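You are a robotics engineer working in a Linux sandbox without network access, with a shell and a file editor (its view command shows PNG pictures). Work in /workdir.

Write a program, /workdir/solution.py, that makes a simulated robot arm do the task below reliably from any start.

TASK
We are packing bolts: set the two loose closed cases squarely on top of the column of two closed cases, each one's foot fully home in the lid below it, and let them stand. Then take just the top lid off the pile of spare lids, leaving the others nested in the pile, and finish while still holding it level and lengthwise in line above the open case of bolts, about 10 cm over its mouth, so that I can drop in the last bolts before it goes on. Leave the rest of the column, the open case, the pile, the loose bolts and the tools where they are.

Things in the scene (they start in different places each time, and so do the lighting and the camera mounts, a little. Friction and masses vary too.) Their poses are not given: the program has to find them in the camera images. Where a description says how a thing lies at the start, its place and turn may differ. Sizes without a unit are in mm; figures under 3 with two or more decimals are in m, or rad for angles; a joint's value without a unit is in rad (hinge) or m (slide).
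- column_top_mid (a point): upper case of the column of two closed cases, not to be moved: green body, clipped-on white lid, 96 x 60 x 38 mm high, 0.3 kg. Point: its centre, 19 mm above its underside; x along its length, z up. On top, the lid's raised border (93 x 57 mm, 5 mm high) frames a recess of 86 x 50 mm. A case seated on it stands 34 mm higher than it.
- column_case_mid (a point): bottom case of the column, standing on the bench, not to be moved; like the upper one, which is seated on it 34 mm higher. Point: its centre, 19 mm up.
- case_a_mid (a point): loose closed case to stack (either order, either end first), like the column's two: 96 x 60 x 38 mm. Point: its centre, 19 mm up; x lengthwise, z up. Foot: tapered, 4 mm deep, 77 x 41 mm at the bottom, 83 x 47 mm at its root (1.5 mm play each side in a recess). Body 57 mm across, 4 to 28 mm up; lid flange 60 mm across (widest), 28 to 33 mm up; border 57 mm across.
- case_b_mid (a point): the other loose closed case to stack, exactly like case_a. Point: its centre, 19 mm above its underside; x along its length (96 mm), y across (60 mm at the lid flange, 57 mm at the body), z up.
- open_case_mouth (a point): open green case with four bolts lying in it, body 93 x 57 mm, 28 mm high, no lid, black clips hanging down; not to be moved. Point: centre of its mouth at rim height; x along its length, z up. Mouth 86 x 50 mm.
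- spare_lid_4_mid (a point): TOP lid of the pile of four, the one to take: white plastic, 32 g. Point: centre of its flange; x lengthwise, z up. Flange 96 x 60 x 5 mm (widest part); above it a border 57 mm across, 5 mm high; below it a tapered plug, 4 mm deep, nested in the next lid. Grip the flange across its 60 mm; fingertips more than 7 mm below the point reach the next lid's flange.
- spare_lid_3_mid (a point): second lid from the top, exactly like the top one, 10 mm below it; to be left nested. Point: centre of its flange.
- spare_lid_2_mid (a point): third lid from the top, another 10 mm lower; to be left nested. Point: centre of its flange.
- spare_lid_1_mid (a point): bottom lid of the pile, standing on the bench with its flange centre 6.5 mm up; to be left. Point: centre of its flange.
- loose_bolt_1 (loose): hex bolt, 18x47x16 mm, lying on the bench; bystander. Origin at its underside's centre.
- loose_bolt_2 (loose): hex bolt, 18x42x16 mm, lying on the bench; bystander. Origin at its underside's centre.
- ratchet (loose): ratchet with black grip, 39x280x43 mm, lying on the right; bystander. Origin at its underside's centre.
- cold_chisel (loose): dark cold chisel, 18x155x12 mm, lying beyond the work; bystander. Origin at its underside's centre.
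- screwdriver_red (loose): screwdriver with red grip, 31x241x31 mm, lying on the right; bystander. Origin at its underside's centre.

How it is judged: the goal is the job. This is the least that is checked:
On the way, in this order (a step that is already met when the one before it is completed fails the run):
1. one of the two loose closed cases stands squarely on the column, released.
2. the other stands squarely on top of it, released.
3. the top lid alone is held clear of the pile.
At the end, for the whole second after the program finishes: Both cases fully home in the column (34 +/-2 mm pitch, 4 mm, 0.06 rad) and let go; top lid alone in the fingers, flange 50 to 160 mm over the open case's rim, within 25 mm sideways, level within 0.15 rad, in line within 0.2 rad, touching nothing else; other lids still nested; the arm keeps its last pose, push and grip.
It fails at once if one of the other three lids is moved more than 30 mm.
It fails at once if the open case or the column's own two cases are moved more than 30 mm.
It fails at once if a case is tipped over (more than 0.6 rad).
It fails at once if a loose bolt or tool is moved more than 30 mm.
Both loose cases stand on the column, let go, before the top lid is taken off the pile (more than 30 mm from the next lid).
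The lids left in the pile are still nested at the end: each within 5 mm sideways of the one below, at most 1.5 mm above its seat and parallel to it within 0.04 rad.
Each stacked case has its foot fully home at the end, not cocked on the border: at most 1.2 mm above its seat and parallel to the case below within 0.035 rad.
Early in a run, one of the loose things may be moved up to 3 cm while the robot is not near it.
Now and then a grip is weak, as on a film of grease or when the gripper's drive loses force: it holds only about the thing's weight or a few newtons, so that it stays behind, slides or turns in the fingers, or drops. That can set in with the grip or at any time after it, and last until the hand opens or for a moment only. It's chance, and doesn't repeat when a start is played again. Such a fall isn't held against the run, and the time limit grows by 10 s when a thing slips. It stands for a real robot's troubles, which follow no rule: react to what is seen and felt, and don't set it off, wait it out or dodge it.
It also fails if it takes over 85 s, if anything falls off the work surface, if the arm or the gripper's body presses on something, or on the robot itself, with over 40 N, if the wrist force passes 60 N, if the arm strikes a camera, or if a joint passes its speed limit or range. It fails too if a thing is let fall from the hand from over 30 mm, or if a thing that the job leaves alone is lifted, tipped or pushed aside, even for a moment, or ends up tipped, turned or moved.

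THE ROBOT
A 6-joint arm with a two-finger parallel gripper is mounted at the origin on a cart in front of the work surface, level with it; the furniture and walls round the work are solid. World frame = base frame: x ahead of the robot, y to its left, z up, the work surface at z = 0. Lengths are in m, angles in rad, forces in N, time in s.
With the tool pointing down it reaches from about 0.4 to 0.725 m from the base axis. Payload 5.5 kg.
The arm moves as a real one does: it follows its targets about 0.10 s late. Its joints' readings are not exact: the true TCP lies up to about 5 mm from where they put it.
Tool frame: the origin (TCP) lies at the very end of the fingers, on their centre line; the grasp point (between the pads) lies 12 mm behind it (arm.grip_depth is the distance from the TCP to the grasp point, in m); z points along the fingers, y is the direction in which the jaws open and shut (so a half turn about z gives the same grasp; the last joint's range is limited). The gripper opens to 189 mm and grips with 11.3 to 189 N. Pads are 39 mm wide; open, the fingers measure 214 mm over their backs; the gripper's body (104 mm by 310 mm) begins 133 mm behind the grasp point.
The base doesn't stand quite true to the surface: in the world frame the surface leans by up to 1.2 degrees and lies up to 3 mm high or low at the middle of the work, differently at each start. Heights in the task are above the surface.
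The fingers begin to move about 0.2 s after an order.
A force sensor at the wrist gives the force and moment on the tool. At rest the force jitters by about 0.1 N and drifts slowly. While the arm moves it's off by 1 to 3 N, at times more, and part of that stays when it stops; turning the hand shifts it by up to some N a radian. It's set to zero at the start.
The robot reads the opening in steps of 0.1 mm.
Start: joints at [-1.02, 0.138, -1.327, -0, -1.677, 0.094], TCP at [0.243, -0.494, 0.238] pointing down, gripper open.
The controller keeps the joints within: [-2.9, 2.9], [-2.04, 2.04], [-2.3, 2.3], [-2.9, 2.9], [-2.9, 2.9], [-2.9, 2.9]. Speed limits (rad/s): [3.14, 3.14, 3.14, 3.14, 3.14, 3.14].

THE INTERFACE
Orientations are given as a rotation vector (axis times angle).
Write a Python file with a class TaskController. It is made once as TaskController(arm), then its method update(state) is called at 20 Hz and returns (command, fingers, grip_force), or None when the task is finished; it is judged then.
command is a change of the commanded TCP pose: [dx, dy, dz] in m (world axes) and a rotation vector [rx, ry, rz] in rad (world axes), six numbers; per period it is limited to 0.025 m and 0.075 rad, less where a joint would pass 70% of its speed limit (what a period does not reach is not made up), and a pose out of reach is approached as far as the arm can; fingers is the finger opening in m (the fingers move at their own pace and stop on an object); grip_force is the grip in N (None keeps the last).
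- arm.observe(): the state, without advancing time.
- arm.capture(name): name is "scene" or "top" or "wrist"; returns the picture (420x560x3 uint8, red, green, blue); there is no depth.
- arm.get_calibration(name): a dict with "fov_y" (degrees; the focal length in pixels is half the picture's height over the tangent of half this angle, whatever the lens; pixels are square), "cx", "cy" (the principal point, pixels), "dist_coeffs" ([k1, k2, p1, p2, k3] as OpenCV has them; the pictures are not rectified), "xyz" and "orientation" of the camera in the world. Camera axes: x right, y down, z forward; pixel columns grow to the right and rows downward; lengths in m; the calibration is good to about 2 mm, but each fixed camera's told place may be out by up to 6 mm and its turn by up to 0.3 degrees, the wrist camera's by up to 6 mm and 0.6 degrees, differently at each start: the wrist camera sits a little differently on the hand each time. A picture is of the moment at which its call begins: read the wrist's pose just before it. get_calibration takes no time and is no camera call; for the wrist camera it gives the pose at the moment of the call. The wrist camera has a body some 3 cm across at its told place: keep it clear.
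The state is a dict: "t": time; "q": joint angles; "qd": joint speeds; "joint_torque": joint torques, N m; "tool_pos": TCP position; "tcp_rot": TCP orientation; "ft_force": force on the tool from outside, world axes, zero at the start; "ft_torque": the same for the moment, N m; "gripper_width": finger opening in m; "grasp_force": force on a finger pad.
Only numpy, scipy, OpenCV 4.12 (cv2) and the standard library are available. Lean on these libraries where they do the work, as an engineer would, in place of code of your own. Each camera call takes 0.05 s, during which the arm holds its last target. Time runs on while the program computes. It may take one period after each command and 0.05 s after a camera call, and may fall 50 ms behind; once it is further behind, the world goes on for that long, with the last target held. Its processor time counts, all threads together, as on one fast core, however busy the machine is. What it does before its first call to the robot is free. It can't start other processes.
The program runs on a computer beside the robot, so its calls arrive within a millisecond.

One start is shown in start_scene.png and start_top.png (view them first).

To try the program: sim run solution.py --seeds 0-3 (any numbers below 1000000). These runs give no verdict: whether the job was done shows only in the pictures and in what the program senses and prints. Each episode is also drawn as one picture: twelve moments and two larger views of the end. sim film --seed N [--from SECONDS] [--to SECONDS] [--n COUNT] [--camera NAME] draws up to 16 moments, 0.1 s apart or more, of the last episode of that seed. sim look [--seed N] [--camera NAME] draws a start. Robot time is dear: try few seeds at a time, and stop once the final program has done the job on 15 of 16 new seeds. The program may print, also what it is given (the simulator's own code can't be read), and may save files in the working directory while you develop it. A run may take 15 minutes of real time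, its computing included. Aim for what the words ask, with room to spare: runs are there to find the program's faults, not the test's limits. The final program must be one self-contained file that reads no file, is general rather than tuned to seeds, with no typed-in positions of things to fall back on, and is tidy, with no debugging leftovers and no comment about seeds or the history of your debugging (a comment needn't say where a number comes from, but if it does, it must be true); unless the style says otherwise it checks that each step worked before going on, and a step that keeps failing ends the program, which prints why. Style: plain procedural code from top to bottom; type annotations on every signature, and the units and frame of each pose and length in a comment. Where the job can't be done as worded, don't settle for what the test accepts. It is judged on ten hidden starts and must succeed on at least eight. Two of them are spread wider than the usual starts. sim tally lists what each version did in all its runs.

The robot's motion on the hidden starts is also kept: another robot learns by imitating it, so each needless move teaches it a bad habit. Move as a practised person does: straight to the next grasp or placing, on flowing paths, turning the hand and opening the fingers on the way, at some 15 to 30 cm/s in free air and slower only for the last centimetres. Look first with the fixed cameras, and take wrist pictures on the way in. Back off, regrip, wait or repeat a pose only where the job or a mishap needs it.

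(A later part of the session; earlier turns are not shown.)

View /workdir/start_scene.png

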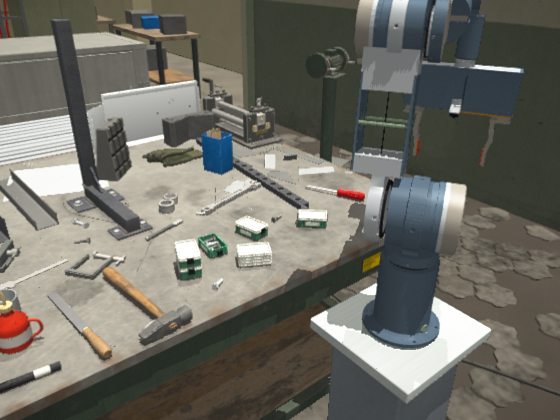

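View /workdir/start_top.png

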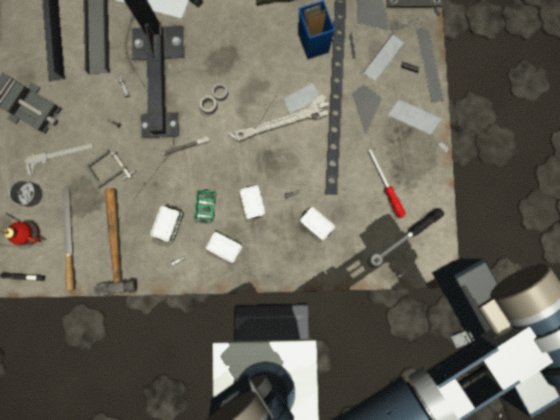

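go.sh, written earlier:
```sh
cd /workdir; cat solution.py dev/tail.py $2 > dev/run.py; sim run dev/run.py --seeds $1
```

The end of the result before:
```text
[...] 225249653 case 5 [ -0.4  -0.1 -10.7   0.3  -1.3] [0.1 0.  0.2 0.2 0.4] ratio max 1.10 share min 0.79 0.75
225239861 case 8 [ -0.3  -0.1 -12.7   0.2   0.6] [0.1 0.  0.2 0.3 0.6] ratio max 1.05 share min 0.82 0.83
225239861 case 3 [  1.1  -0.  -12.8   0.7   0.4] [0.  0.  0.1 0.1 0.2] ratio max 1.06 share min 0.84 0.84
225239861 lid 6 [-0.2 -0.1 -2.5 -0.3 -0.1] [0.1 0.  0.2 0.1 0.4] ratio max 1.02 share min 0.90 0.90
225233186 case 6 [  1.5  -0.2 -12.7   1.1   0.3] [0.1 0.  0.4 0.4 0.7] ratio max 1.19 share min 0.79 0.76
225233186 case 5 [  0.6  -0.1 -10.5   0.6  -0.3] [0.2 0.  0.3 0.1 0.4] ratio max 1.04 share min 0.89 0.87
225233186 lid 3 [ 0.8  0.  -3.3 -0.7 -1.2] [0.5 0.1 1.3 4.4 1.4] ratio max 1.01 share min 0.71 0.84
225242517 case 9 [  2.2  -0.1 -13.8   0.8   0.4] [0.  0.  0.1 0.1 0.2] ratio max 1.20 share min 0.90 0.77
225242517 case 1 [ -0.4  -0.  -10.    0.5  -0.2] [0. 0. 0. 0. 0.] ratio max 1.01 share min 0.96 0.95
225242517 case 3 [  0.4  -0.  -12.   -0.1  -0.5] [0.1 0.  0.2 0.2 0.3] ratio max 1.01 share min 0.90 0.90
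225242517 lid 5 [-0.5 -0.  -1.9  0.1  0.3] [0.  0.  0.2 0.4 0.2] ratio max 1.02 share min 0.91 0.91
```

```bash
cd /workdir && wc -l solution.py && sed -n 1,420p solution.py
```

```bash
cd /workdir && sed -n 420,800p solution.py
```

```bash
cd /workdir && sed -n 800,1300p solution.py; cat dev/tail.py; cat dev/go.sh
```

```text
1132 solution.py
"""Stack two cases on the column, then hold the top spare lid over the open case.

The fixed cameras find and name the things. The wrist camera, calibrated on the finger pads,
refines each one on the way in and watches the load. The wrist force finds the seat.

Lengths are in m, angles in rad, forces in N, times in s, places in a picture in px.
A pose is a 4x4 matrix that takes points from its own frame into its parent frame.
"World" is the base frame as the joint readings give it. A thing's frame has x along its
length and z up, and lies at the centre of its top lid's flange (open case: of its mouth).
A twist, or a 6x6 covariance, is (shift in m, turn in rad) in the axes of the parent frame.
"""
import itertools
from dataclasses import dataclass, field, replace
from typing import Any, Callable, Generator, Optional

import cv2
import numpy as np
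from scipy.spatial.transform import Rotation

cv2.setNumThreads(1)

# ---------------------------------------------------------------- sizes and settings
PITCH = 0.034            # m, from one seated case to the next
LID_PITCH = 0.010        # m, from one nested lid to the next
LID_TOP = 0.0075         # m, top of a lid's border over its flange centre
# m, height of each kind of thing's frame over its underside, at the start
LEVEL = {"case": 0.0305, "column": 0.0645, "pile": 0.0365, "lid": 0.0065, "open": 0.028}
# Rectangles round a thing as (half length, half width, height), m, in the thing's frame.
LID_RINGS = [(0.048, 0.030, -0.0025), (0.048, 0.030, 0.0025), (0.0465, 0.0285, LID_TOP)]
RINGS = {"case": LID_RINGS, "column": LID_RINGS, "lid": LID_RINGS,
         "pile": LID_RINGS + [(0.048, 0.030, -0.0325)],
         "open": [(0.0465, 0.0285, 0.0), (0.0465, 0.0285, -0.024)],
         "label": [(0.0312, 0.0132, 0.0027)]}
# A red finger pad, m, tool frame: x limits, y limits outward from the jaw's face, z limits.
PAD_BOX = ((-0.0175, 0.0175), (-0.0001, 0.0028), (-0.0463, -0.0020))
EDGE_BIAS = {"white": -0.13, "not green": 0.25}   # px outward, at which these edges appear
BODY_ROW = 334           # px, the gripper's body fills the wrist picture below this row

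OPENING = 0.080          # m, between the fingers on the way to a grip and on letting go
SQUEEZE = 0.045          # m, opening ordered for a grip
CASE_DEPTH = 0.012       # m, fingertips below a case's flange centre
LID_DEPTH = 0.0028       # m, fingertips below the lid's flange centre
CASE_FORCE = 45.0        # N
LID_FORCE = 25.0         # N
HOLD_HEIGHT = 0.10       # m, the lid's flange over the open case's rim at the end
KNOWN = 0.0007           # m, doubt about the column's place below which it needn't be seen again
SEAT_GAP = 0.009         # m over the seat, where the slow, felt descent begins
CLUTTER_TOP = 0.050      # m over the bench, clear of the bolts and tools
CLEARANCE = 0.022        # m, kept over a thing that the hand passes
REACH = (0.37, 0.75)     # m from the base axis, between which the hand travels
WRIST_RANGE = 2.72       # rad, range of the last joint that is used
SWING = 0.006            # m that joint friction swings the TCP inward as a rise begins
WRIST_LENGTH = 0.48      # m from the TCP up to the wrist joint, about which it swings
TICK = 0.025             # s between the points of a path: half a control period
TRIES = 4                # attempts at a step before giving up

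Steps = Generator[tuple, None, Any]   # yields one command for each control period


class Mishap(Exception):
    """A step went wrong and may be tried again."""


class JobFailed(Exception):
    """The job can't go on."""


@dataclass
class View:
    image: np.ndarray    # RGB picture
    pose: np.ndarray     # camera in the frame in which things are fitted (world or tool)
    matrix: np.ndarray   # camera matrix, px
    dist: np.ndarray     # lens distortion, as in OpenCV
    clear: np.ndarray    # 1 where the hand and its load don't block the view


@dataclass(eq=False)
class Thing:
    kind: str            # a key of LEVEL
    pose: np.ndarray     # in the world; for the robot's load, in the tool frame
    cov: np.ndarray      # covariance of the pose
    level: float         # m, height of its frame over the bench
    flat: bool = True    # known to stand square to the bench at that level
    support: int = 0     # edge points matched in its best wrist picture (a load: its latest)


@dataclass
class Robot:
    arm: Any
    state: dict          # the latest readings
    target: np.ndarray   # commanded TCP pose, world
    fingers: float = OPENING       # m, commanded opening
    force: float = CASE_FORCE      # N, commanded grip
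    wrist: Optional[View] = None   # the wrist camera, in the tool frame
    load: Optional[Thing] = None   # what the fingers hold, in the tool frame
    insecure: bool = False         # the grip was felt to weaken or the load seen to move
    things: list = field(default_factory=list)   # what stands on the bench
    vacated: list = field(default_factory=list)  # what was picked up, as it stood before


# ---------------------------------------------------------------- geometry
def make_pose(position: Any, rotvec: Any = (0, 0, 0)) -> np.ndarray:
    """Pose from a position (m) and a rotation vector (rad), both in the parent frame."""
    pose = np.eye(4)
    pose[:3, :3] = cv2.Rodrigues(np.asarray(rotvec, float))[0]
    pose[:3, 3] = position
    return pose


def nudge(pose: np.ndarray, twist: Any) -> np.ndarray:
    """The pose shifted, and turned about its own origin, by a twist."""
    moved = make_pose(pose[:3, 3] + twist[:3], twist[3:])
    moved[:3, :3] = moved[:3, :3] @ pose[:3, :3]
    return moved


def raised(pose: np.ndarray, height: float) -> np.ndarray:
    """The pose moved by `height` (m) along its parent's z axis."""
    return make_pose((0, 0, height)) @ pose


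def twist_between(start: np.ndarray, end: np.ndarray) -> np.ndarray:
    """The twist that nudges one pose into another of the same parent frame."""
    turn = Rotation.from_matrix(end[:3, :3] @ start[:3, :3].T).as_rotvec()
    return np.r_[end[:3, 3] - start[:3, 3], turn]


def transform(pose: np.ndarray, points: np.ndarray) -> np.ndarray:
    """Points (m) taken from the pose's own frame into its parent frame."""
    return points @ pose[:3, :3].T + pose[:3, 3]


def heading(pose: np.ndarray) -> float:
    """Direction of the pose's x axis about the parent's z axis, rad."""
    return float(np.arctan2(pose[1, 0], pose[0, 0]))


def bearing(pose: np.ndarray) -> float:
    """Direction of a world pose's origin about the base axis, rad."""
    return float(np.arctan2(pose[1, 3], pose[0, 3]))


def apart(one: np.ndarray, other: np.ndarray) -> float:
    """Sideways distance between two world poses, m."""
    return float(np.linalg.norm(one[:2, 3] - other[:2, 3]))


def wrap(angle: float, period: float = 2 * np.pi) -> float:
    """The angle (rad) brought within half a period of zero."""
    return (angle + period / 2) % period - period / 2


def end_for_end(pose: np.ndarray, direction: float) -> np.ndarray:
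    """A thing's world pose or its half-turned twin, whichever heads nearer `direction` (rad)."""
    if abs(wrap(heading(pose) - direction)) < np.pi / 2:
        return pose
    return pose @ make_pose((0, 0, 0), (0, 0, np.pi))


def spread(shift: tuple, turn: tuple) -> np.ndarray:
    """Covariance from three standard deviations of shift (m) and three of turn (rad)."""
    return np.diag(np.r_[shift, turn] ** 2)


def box(x: tuple, y: tuple, z: tuple) -> np.ndarray:
    """The corners of the box between the given limits (m, any frame)."""
    return np.array(list(itertools.product(x, y, z)), float)


def hull_of(thing: Thing, margin: float = 0.0) -> np.ndarray:
    """Corners (m, its parent frame) of the box round a thing, grown by `margin` (m)."""
    x, y = 0.048 + margin, 0.030 + margin
    return transform(thing.pose, box((-x, x), (-y, y), (-thing.level, LID_TOP)))


# ---------------------------------------------------------------- pictures
def take_view(arm: Any, camera: str) -> View:
    """A picture from the named camera, with its told calibration in the world frame."""
    told = arm.get_calibration(camera)
    image = arm.capture(camera)
    focal = image.shape[0] / 2 / np.tan(np.radians(told["fov_y"]) / 2)
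    matrix = np.array([[focal, 0, told["cx"]], [0, focal, told["cy"]], [0, 0, 1]])
    return View(image.astype(np.float32), make_pose(told["xyz"], told["orientation"]), matrix,
                np.asarray(told["dist_coeffs"], float), np.ones(image.shape[:2], np.uint8))


def project(view: View, points: np.ndarray) -> tuple[np.ndarray, np.ndarray]:
    """Pixels of points (m, the view's parent frame) and their derivatives (px/m, that frame)."""
    local = (points - view.pose[:3, 3]) @ view.pose[:3, :3]
    local[:, 2] = np.maximum(local[:, 2], 0.02)
    pixels, jacobian = cv2.projectPoints(local, np.zeros(3), np.zeros(3), view.matrix, view.dist)
    return pixels[:, 0], jacobian[:, 3:6].reshape(-1, 2, 3) @ view.pose[:3, :3].T


def paint_hull(canvas: np.ndarray, view: View, points: np.ndarray, value: float) -> None:
    """Fill the picture of the convex hull of points (m, the view's parent frame)."""
    hull = cv2.convexHull(np.round(project(view, points)[0] * 16).astype(np.int32))
    cv2.fillConvexPoly(canvas, hull, value, shift=4)


def sample(image: np.ndarray, pixels: np.ndarray) -> np.ndarray:
    """The picture's values at a two-dimensional array of places (px); zero outside it."""
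    return cv2.remap(image, pixels.astype(np.float32), None, cv2.INTER_LINEAR)


def tone(rgb: np.ndarray, colour: str) -> np.ndarray:
    """How much of the named colour each RGB value holds; always positive."""
    red, green, blue = rgb[..., 0], rgb[..., 1], rgb[..., 2]
    if colour == "bright":
        return np.minimum(red, blue) + 40
    if colour == "white":
        return np.maximum(np.minimum(red, 2 * blue - red), 0) + 10   # the bench is warmer
    if colour == "green":
        return np.maximum(green - (red + blue) / 2, 0) + 15
    if colour == "not green":
        return np.clip(60 + red - green, 5, 60)
    if colour == "red":
        return np.maximum(red - green, 0) + 30
    return (100 * (green + 10) / (blue + 10) ** 2) ** 4   # a label: darker or yellower than its lid


# ---------------------------------------------------------------- outline fitting
def rim_points(shape: str, eye: np.ndarray, corner: float) -> tuple[np.ndarray, ...]:
    """Silhouette of RINGS[shape] seen from `eye` (m), short of the corners by `corner` (m).

    Returns points (m), the edge's directions, and the tangent of the angle at which each
    point's side faces the eye (negative: it faces away), all in the thing's frame.
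    """
    rings, points, along, facing = np.array(RINGS[shape]), [], [], []
    for axis, sign in itertools.product((0, 1), (-1, 1)):
        slopes = (sign * eye[axis] - rings[:, axis]) / (eye[2] - rings[:, 2])
        ring = rings[np.argmin(slopes)]
        reach = ring[1 - axis] - corner
        side = np.zeros((int(2 * reach / 0.002), 3))
        side[:, axis], side[:, 2] = sign * ring[axis], ring[2]
        side[:, 1 - axis] = np.linspace(-reach, reach, len(side))
        points.append(side)
        along.append(np.tile((0, sign, 0) if axis == 0 else (-sign, 0, 0), (len(side), 1)))
        facing.append(np.full(len(side), slopes.min()))
    return np.vstack(points), np.vstack(along), np.concatenate(facing)


def thing_outline(kind: str, view: View, pose: np.ndarray) -> list[tuple]:
    """The edges of a thing at `pose` as (colour inside, points, directions, weights).

    The pose is in the view's parent frame; points (m) and directions are in the thing's.
    """
    eye = transform(np.linalg.inv(pose), view.pose[:3, 3])
    points, along, facing = rim_points(kind, eye, 0.008)
    weight, over_green = np.ones(len(points)), np.zeros(len(points), bool)
    if kind in ("case", "column", "open"):   # black clips cover the middle of each end
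        weight[(np.abs(points[:, 1]) < 0.012) & ((facing > -0.3) | (kind == "open"))] = 0
    if kind in ("case", "column"):           # a side that faces the eye shows the body below,
        over_green = facing > 0.15           # except at the pale sticker in its middle
        weight[(np.abs(points[:, 0]) < 0.028) & (facing > 0.06)] = 0
    if kind == "column":                     # at a grazing angle the next lid joins the edge
        weight[(facing > -0.02) & ~over_green] = 0
    if kind == "pile":                       # the near sides end at some lower lid
        weight = np.interp(facing, (-0.08, -0.04, 0.0), (1, 0.08, 0.01))
    groups = (("green" if kind == "open" else "white", ~over_green), ("not green", over_green))
    parts = [(colour, points[used], along[used], weight[used])
             for colour, group in groups if (used := group & (weight > 0)).any()]
    if kind != "open" and np.linalg.norm(eye) < 0.6:   # m; further off a label is a blur
        points, along, _ = rim_points("label", eye, 0.004)
        parts.append(("label", points, along, np.full(len(points), 0.6)))
    return parts


def pad_outline(view: View, pose: np.ndarray, width: float) -> list[tuple]:
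    """Like thing_outline for the two pads, `width` (m) apart, of a tool frame at `pose`."""
    points, along = [], []
    for sign in (-1, 1):
        corners = box(PAD_BOX[0], tuple(sign * (width / 2 + y) for y in PAD_BOX[1]), PAD_BOX[2])
        pixels = project(view, transform(pose, corners))[0].astype(np.float32)
        hull = corners[cv2.convexHull(pixels, clockwise=True, returnPoints=False)[:, 0]]
        for start, end in zip(hull, np.roll(hull, -1, axis=0)):
            # Only the long edges at a pad's back are sharp: its face is toothed.
            if np.linalg.norm(end - start) > 0.02 and min(abs(start[1]), abs(end[1])) > width / 2:
                points.append(np.linspace(start, end, 26)[3:-3])
                along.append(np.tile(end - start, (20, 1)))
    return [("red", np.vstack(points), np.vstack(along), np.full(20 * len(points), 3.0))]


def place_edges(view: View, pose: np.ndarray, points: np.ndarray,
                along: np.ndarray) -> tuple[np.ndarray, ...]:
    """Pixels, outward unit normals and derivatives (px/m) of edge points of a body at `pose`."""
    pixels, jacobian = project(view, transform(pose, points))
    tangent = np.einsum("nij,nj->ni", jacobian, along @ pose[:3, :3].T)
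    normal = tangent[:, ::-1] * [-1, 1] / np.linalg.norm(tangent, axis=1, keepdims=True)
    return pixels, normal, jacobian


def find_edges(view: View, colour: str, pixels: np.ndarray, normal: np.ndarray,
               reach: float) -> tuple[np.ndarray, ...]:
    """Look up to `reach` (px) along each normal for the place where the colour ends.

    Returns the offsets (px), where an edge was found, and where the view was clear.
    """
    steps = np.arange(-reach - 4, reach + 4.1, 0.5)
    places = pixels[:, None] + steps[None, :, None] * normal[:, None]
    aside = (normal[:, ::-1] * [1, -1])[:, None]
    rgb = sum(sample(view.image, places + k * aside) for k in (-1, 0, 1)) / 3
    profile, clear = tone(rgb, colour), sample(view.clear, places[:, 6:-6]).min(axis=1) > 0
    level = {k / 2: np.log(profile[:, 8 + k:len(steps) - 8 + k]) for k in (-8, -5, -2, 2, 5, 8)}
    contrast = level[-1] - level[1]
    if colour == "label":   # a faint step that a thin line or the border of a shadow would mimic
        contrast = np.minimum.reduce([level[-4], level[-2.5], level[-1]]) - level[1]
        contrast[contrast > 1.1] = 0
    if colour == "white":   # the lid's border casts a thin shadow, with more white beyond it
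        thin = level[-1] - np.maximum(level[2.5], level[4]) < 0.08
        contrast[thin & (contrast < 0.75)] = 0
    peak = np.argmax(contrast * (1 - 0.4 * (steps[8:-8] / reach) ** 2), axis=1)
    rows, window = np.arange(len(peak))[:, None], peak[:, None] + np.arange(4, 12)
    fall = np.maximum(profile[rows, window] - profile[rows, window + 1], 0) ** 2 + 1e-9
    offset = (fall * (steps[window] + 0.25)).sum(axis=1) / fall.sum(axis=1) - EDGE_BIAS.get(colour, 0)
    return offset, clear & (contrast[rows[:, 0], peak] > 0.18), clear


def fit_outline(view: View, outline: Callable[[np.ndarray], list[tuple]], prior: np.ndarray,
                cov: np.ndarray, reaches: tuple) -> tuple[np.ndarray, np.ndarray, int, float]:
    """Weigh a body's edges in the picture against a prior pose and its covariance.

    Poses are in the view's parent frame; `reaches` are the shrinking search widths, px.
    Returns the pose, its covariance, the number of edge points matched, and the matched share
    of the dependable ones in view. A point with no contrast, as on a shaded lid before the
    lit bench, counts as half a miss.
    """
    pose, prior_info = prior, np.linalg.inv(cov)
    for reach in reaches:
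        parts, faint = [], 0
        for colour, points, along, weight in outline(pose):
            pixels, normal, jacobian = place_edges(view, pose, points, along)
            offset, found, clear = find_edges(view, colour, pixels, normal, reach)
            shift = np.einsum("ni,nij->nj", normal, jacobian)
            turn = np.cross(points @ pose[:3, :3].T, shift)
            parts.append(np.c_[shift, turn, offset, weight][found])
            faint += np.sum(clear & ~found & (weight > 0.7))
        table = np.vstack(parts)
        rows, offsets, weights = table[:, :6], table[:, 6], table[:, 7]
        pull, twist = prior_info @ twist_between(pose, prior), np.zeros(6)
        for scale in np.linspace(reach, reach / 3, 4):
            robust = 2 * weights / (1 + ((offsets - rows @ twist) / scale) ** 2) ** 2
            info = prior_info + rows.T @ (rows * robust[:, None])
            twist = np.linalg.solve(info, pull + rows.T @ (robust * offsets))
        pose = nudge(pose, twist)
    matched = np.abs(offsets - rows @ twist) < 0.7
    share = matched[weights > 0.7].sum() / max(np.sum(weights > 0.7) + faint / 2, 1)
    return pose, np.linalg.inv(info), int(matched.sum()), float(share)


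def fit_thing(view: View, thing: Thing, reaches: tuple = (4, 3, 2)) -> tuple[Thing, float]:
    """The thing refitted to a view, and the matched share of its outline."""
    pose, cov, matched, share = fit_outline(
        view, lambda at: thing_outline(thing.kind, view, at), thing.pose, thing.cov, reaches)
    return replace(thing, pose=pose, cov=cov, support=matched), share


def search_outline(view: View, thing: Thing, shift: float, turn: float) -> np.ndarray:
    """The world pose within `shift` (m, sideways) and `turn` (rad) of the thing's that fits best."""
    colour = "green" if thing.kind == "open" else "white"
    eye = transform(np.linalg.inv(thing.pose), view.pose[:3, 3])
    points, along, _ = rim_points(thing.kind, eye, 0.008)
    level = cv2.GaussianBlur(np.log(tone(view.image, colour)), (0, 0), 0.8)
    # Green or black just inside an edge shows that it belongs to a lower lid of the column.
    inner = cv2.erode(level, np.ones((3, 3))) + (0.7 if thing.kind == "column" else 9.0)
    # More white a little outside an edge shows that it is only the shadow of the lid's border.
    outer = cv2.dilate(level, np.ones((3, 3)))
    level[view.clear == 0] = np.nan
    level[[0, -1]] = level[:, [0, -1]] = np.nan
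    span = np.arange(-shift, shift + 1e-6, 0.002)
    shifts = np.stack(np.meshgrid(span, span), axis=-1).reshape(-1, 2).astype(np.float32)
    best_score, best_pose = -np.inf, thing.pose
    for angle in np.linspace(-turn, turn, 2 * round(turn / 0.07) + 1):
        pose = nudge(thing.pose, (0, 0, 0, 0, 0, angle))
        pixels, normal, jacobian = place_edges(view, pose, points[::3], along[::3])
        moves = shifts @ jacobian[:, :, :2].transpose(0, 2, 1).astype(np.float32)
        deep, inside, outside, near, far = (
            sample(chart, moves + (pixels + k * normal).astype(np.float32)[:, None])
            for chart, k in ((inner, -6), (level, -1.5), (level, 1.5), (outer, 4), (outer, 7.5)))
        steps = np.minimum(deep, inside) - np.array([outside, np.maximum(near, far)])
        steps = np.clip(steps, -0.05, 0.3)
        steps[1, np.isnan(outside)] = np.nan
        score = np.nan_to_num(steps, nan=0.04).mean(axis=0).sum(axis=0)
        score -= 15 * np.linalg.norm(shifts, axis=1) + 1.5 * abs(angle)
        if score.max() > best_score:
            best_score = score.max()
            best_pose = nudge(pose, np.r_[shifts[score.argmax()], 0, 0, 0, 0])
    return best_pose


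def doubt(thing: Thing) -> float:
    """Largest standard deviation of the thing's sideways place, m."""
    return float(np.sqrt(np.linalg.eigvalsh(thing.cov[:2, :2])[-1]))


def loose_cov(flat: bool) -> np.ndarray:
    """World covariance of a roughly located thing, standing square or perhaps not."""
    if flat:
        return spread((0.01, 0.01, 0.005), (0.012, 0.012, 0.1))
    return spread((0.01, 0.01, 0.012), (0.08, 0.08, 0.1))


# ---------------------------------------------------------------- finding the things
def find_rectangles(view: View, colour: str, height: float, count: int) -> list[np.ndarray]:
    """World poses of the best case-sized patches of a colour within reach, at `height` (m)."""
    cell = 0.003   # m, side of a cell of the map of the bench
    xs, ys = np.arange(0.22, 0.86, cell), np.arange(-0.66, 0.66, cell)
    x, y = np.meshgrid(xs[1::4], ys[1::4], indexing="ij")
    pixels = project(view, np.c_[x.ravel(), y.ravel(), np.full(x.size, height)])[0]
    pixels = cv2.resize(pixels.reshape(*x.shape, 2), None, fx=4, fy=4)
    x, y = (cv2.resize(values, None, fx=4, fy=4) for values in (x, y))
    chart, clear = np.log(tone(sample(view.image, pixels), colour)), sample(view.clear, pixels) > 0
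    if not clear.any():
        return []
    chart[~clear] = np.median(chart[clear])
    u, v = np.mgrid[-23:24, -23:24] * cell
    angles, scores = np.arange(18) * np.pi / 18, []
    for angle in angles:
        beyond = np.maximum(np.abs(u * np.cos(angle) + v * np.sin(angle)) - 0.047,
                            np.abs(v * np.cos(angle) - u * np.sin(angle)) - 0.029)
```

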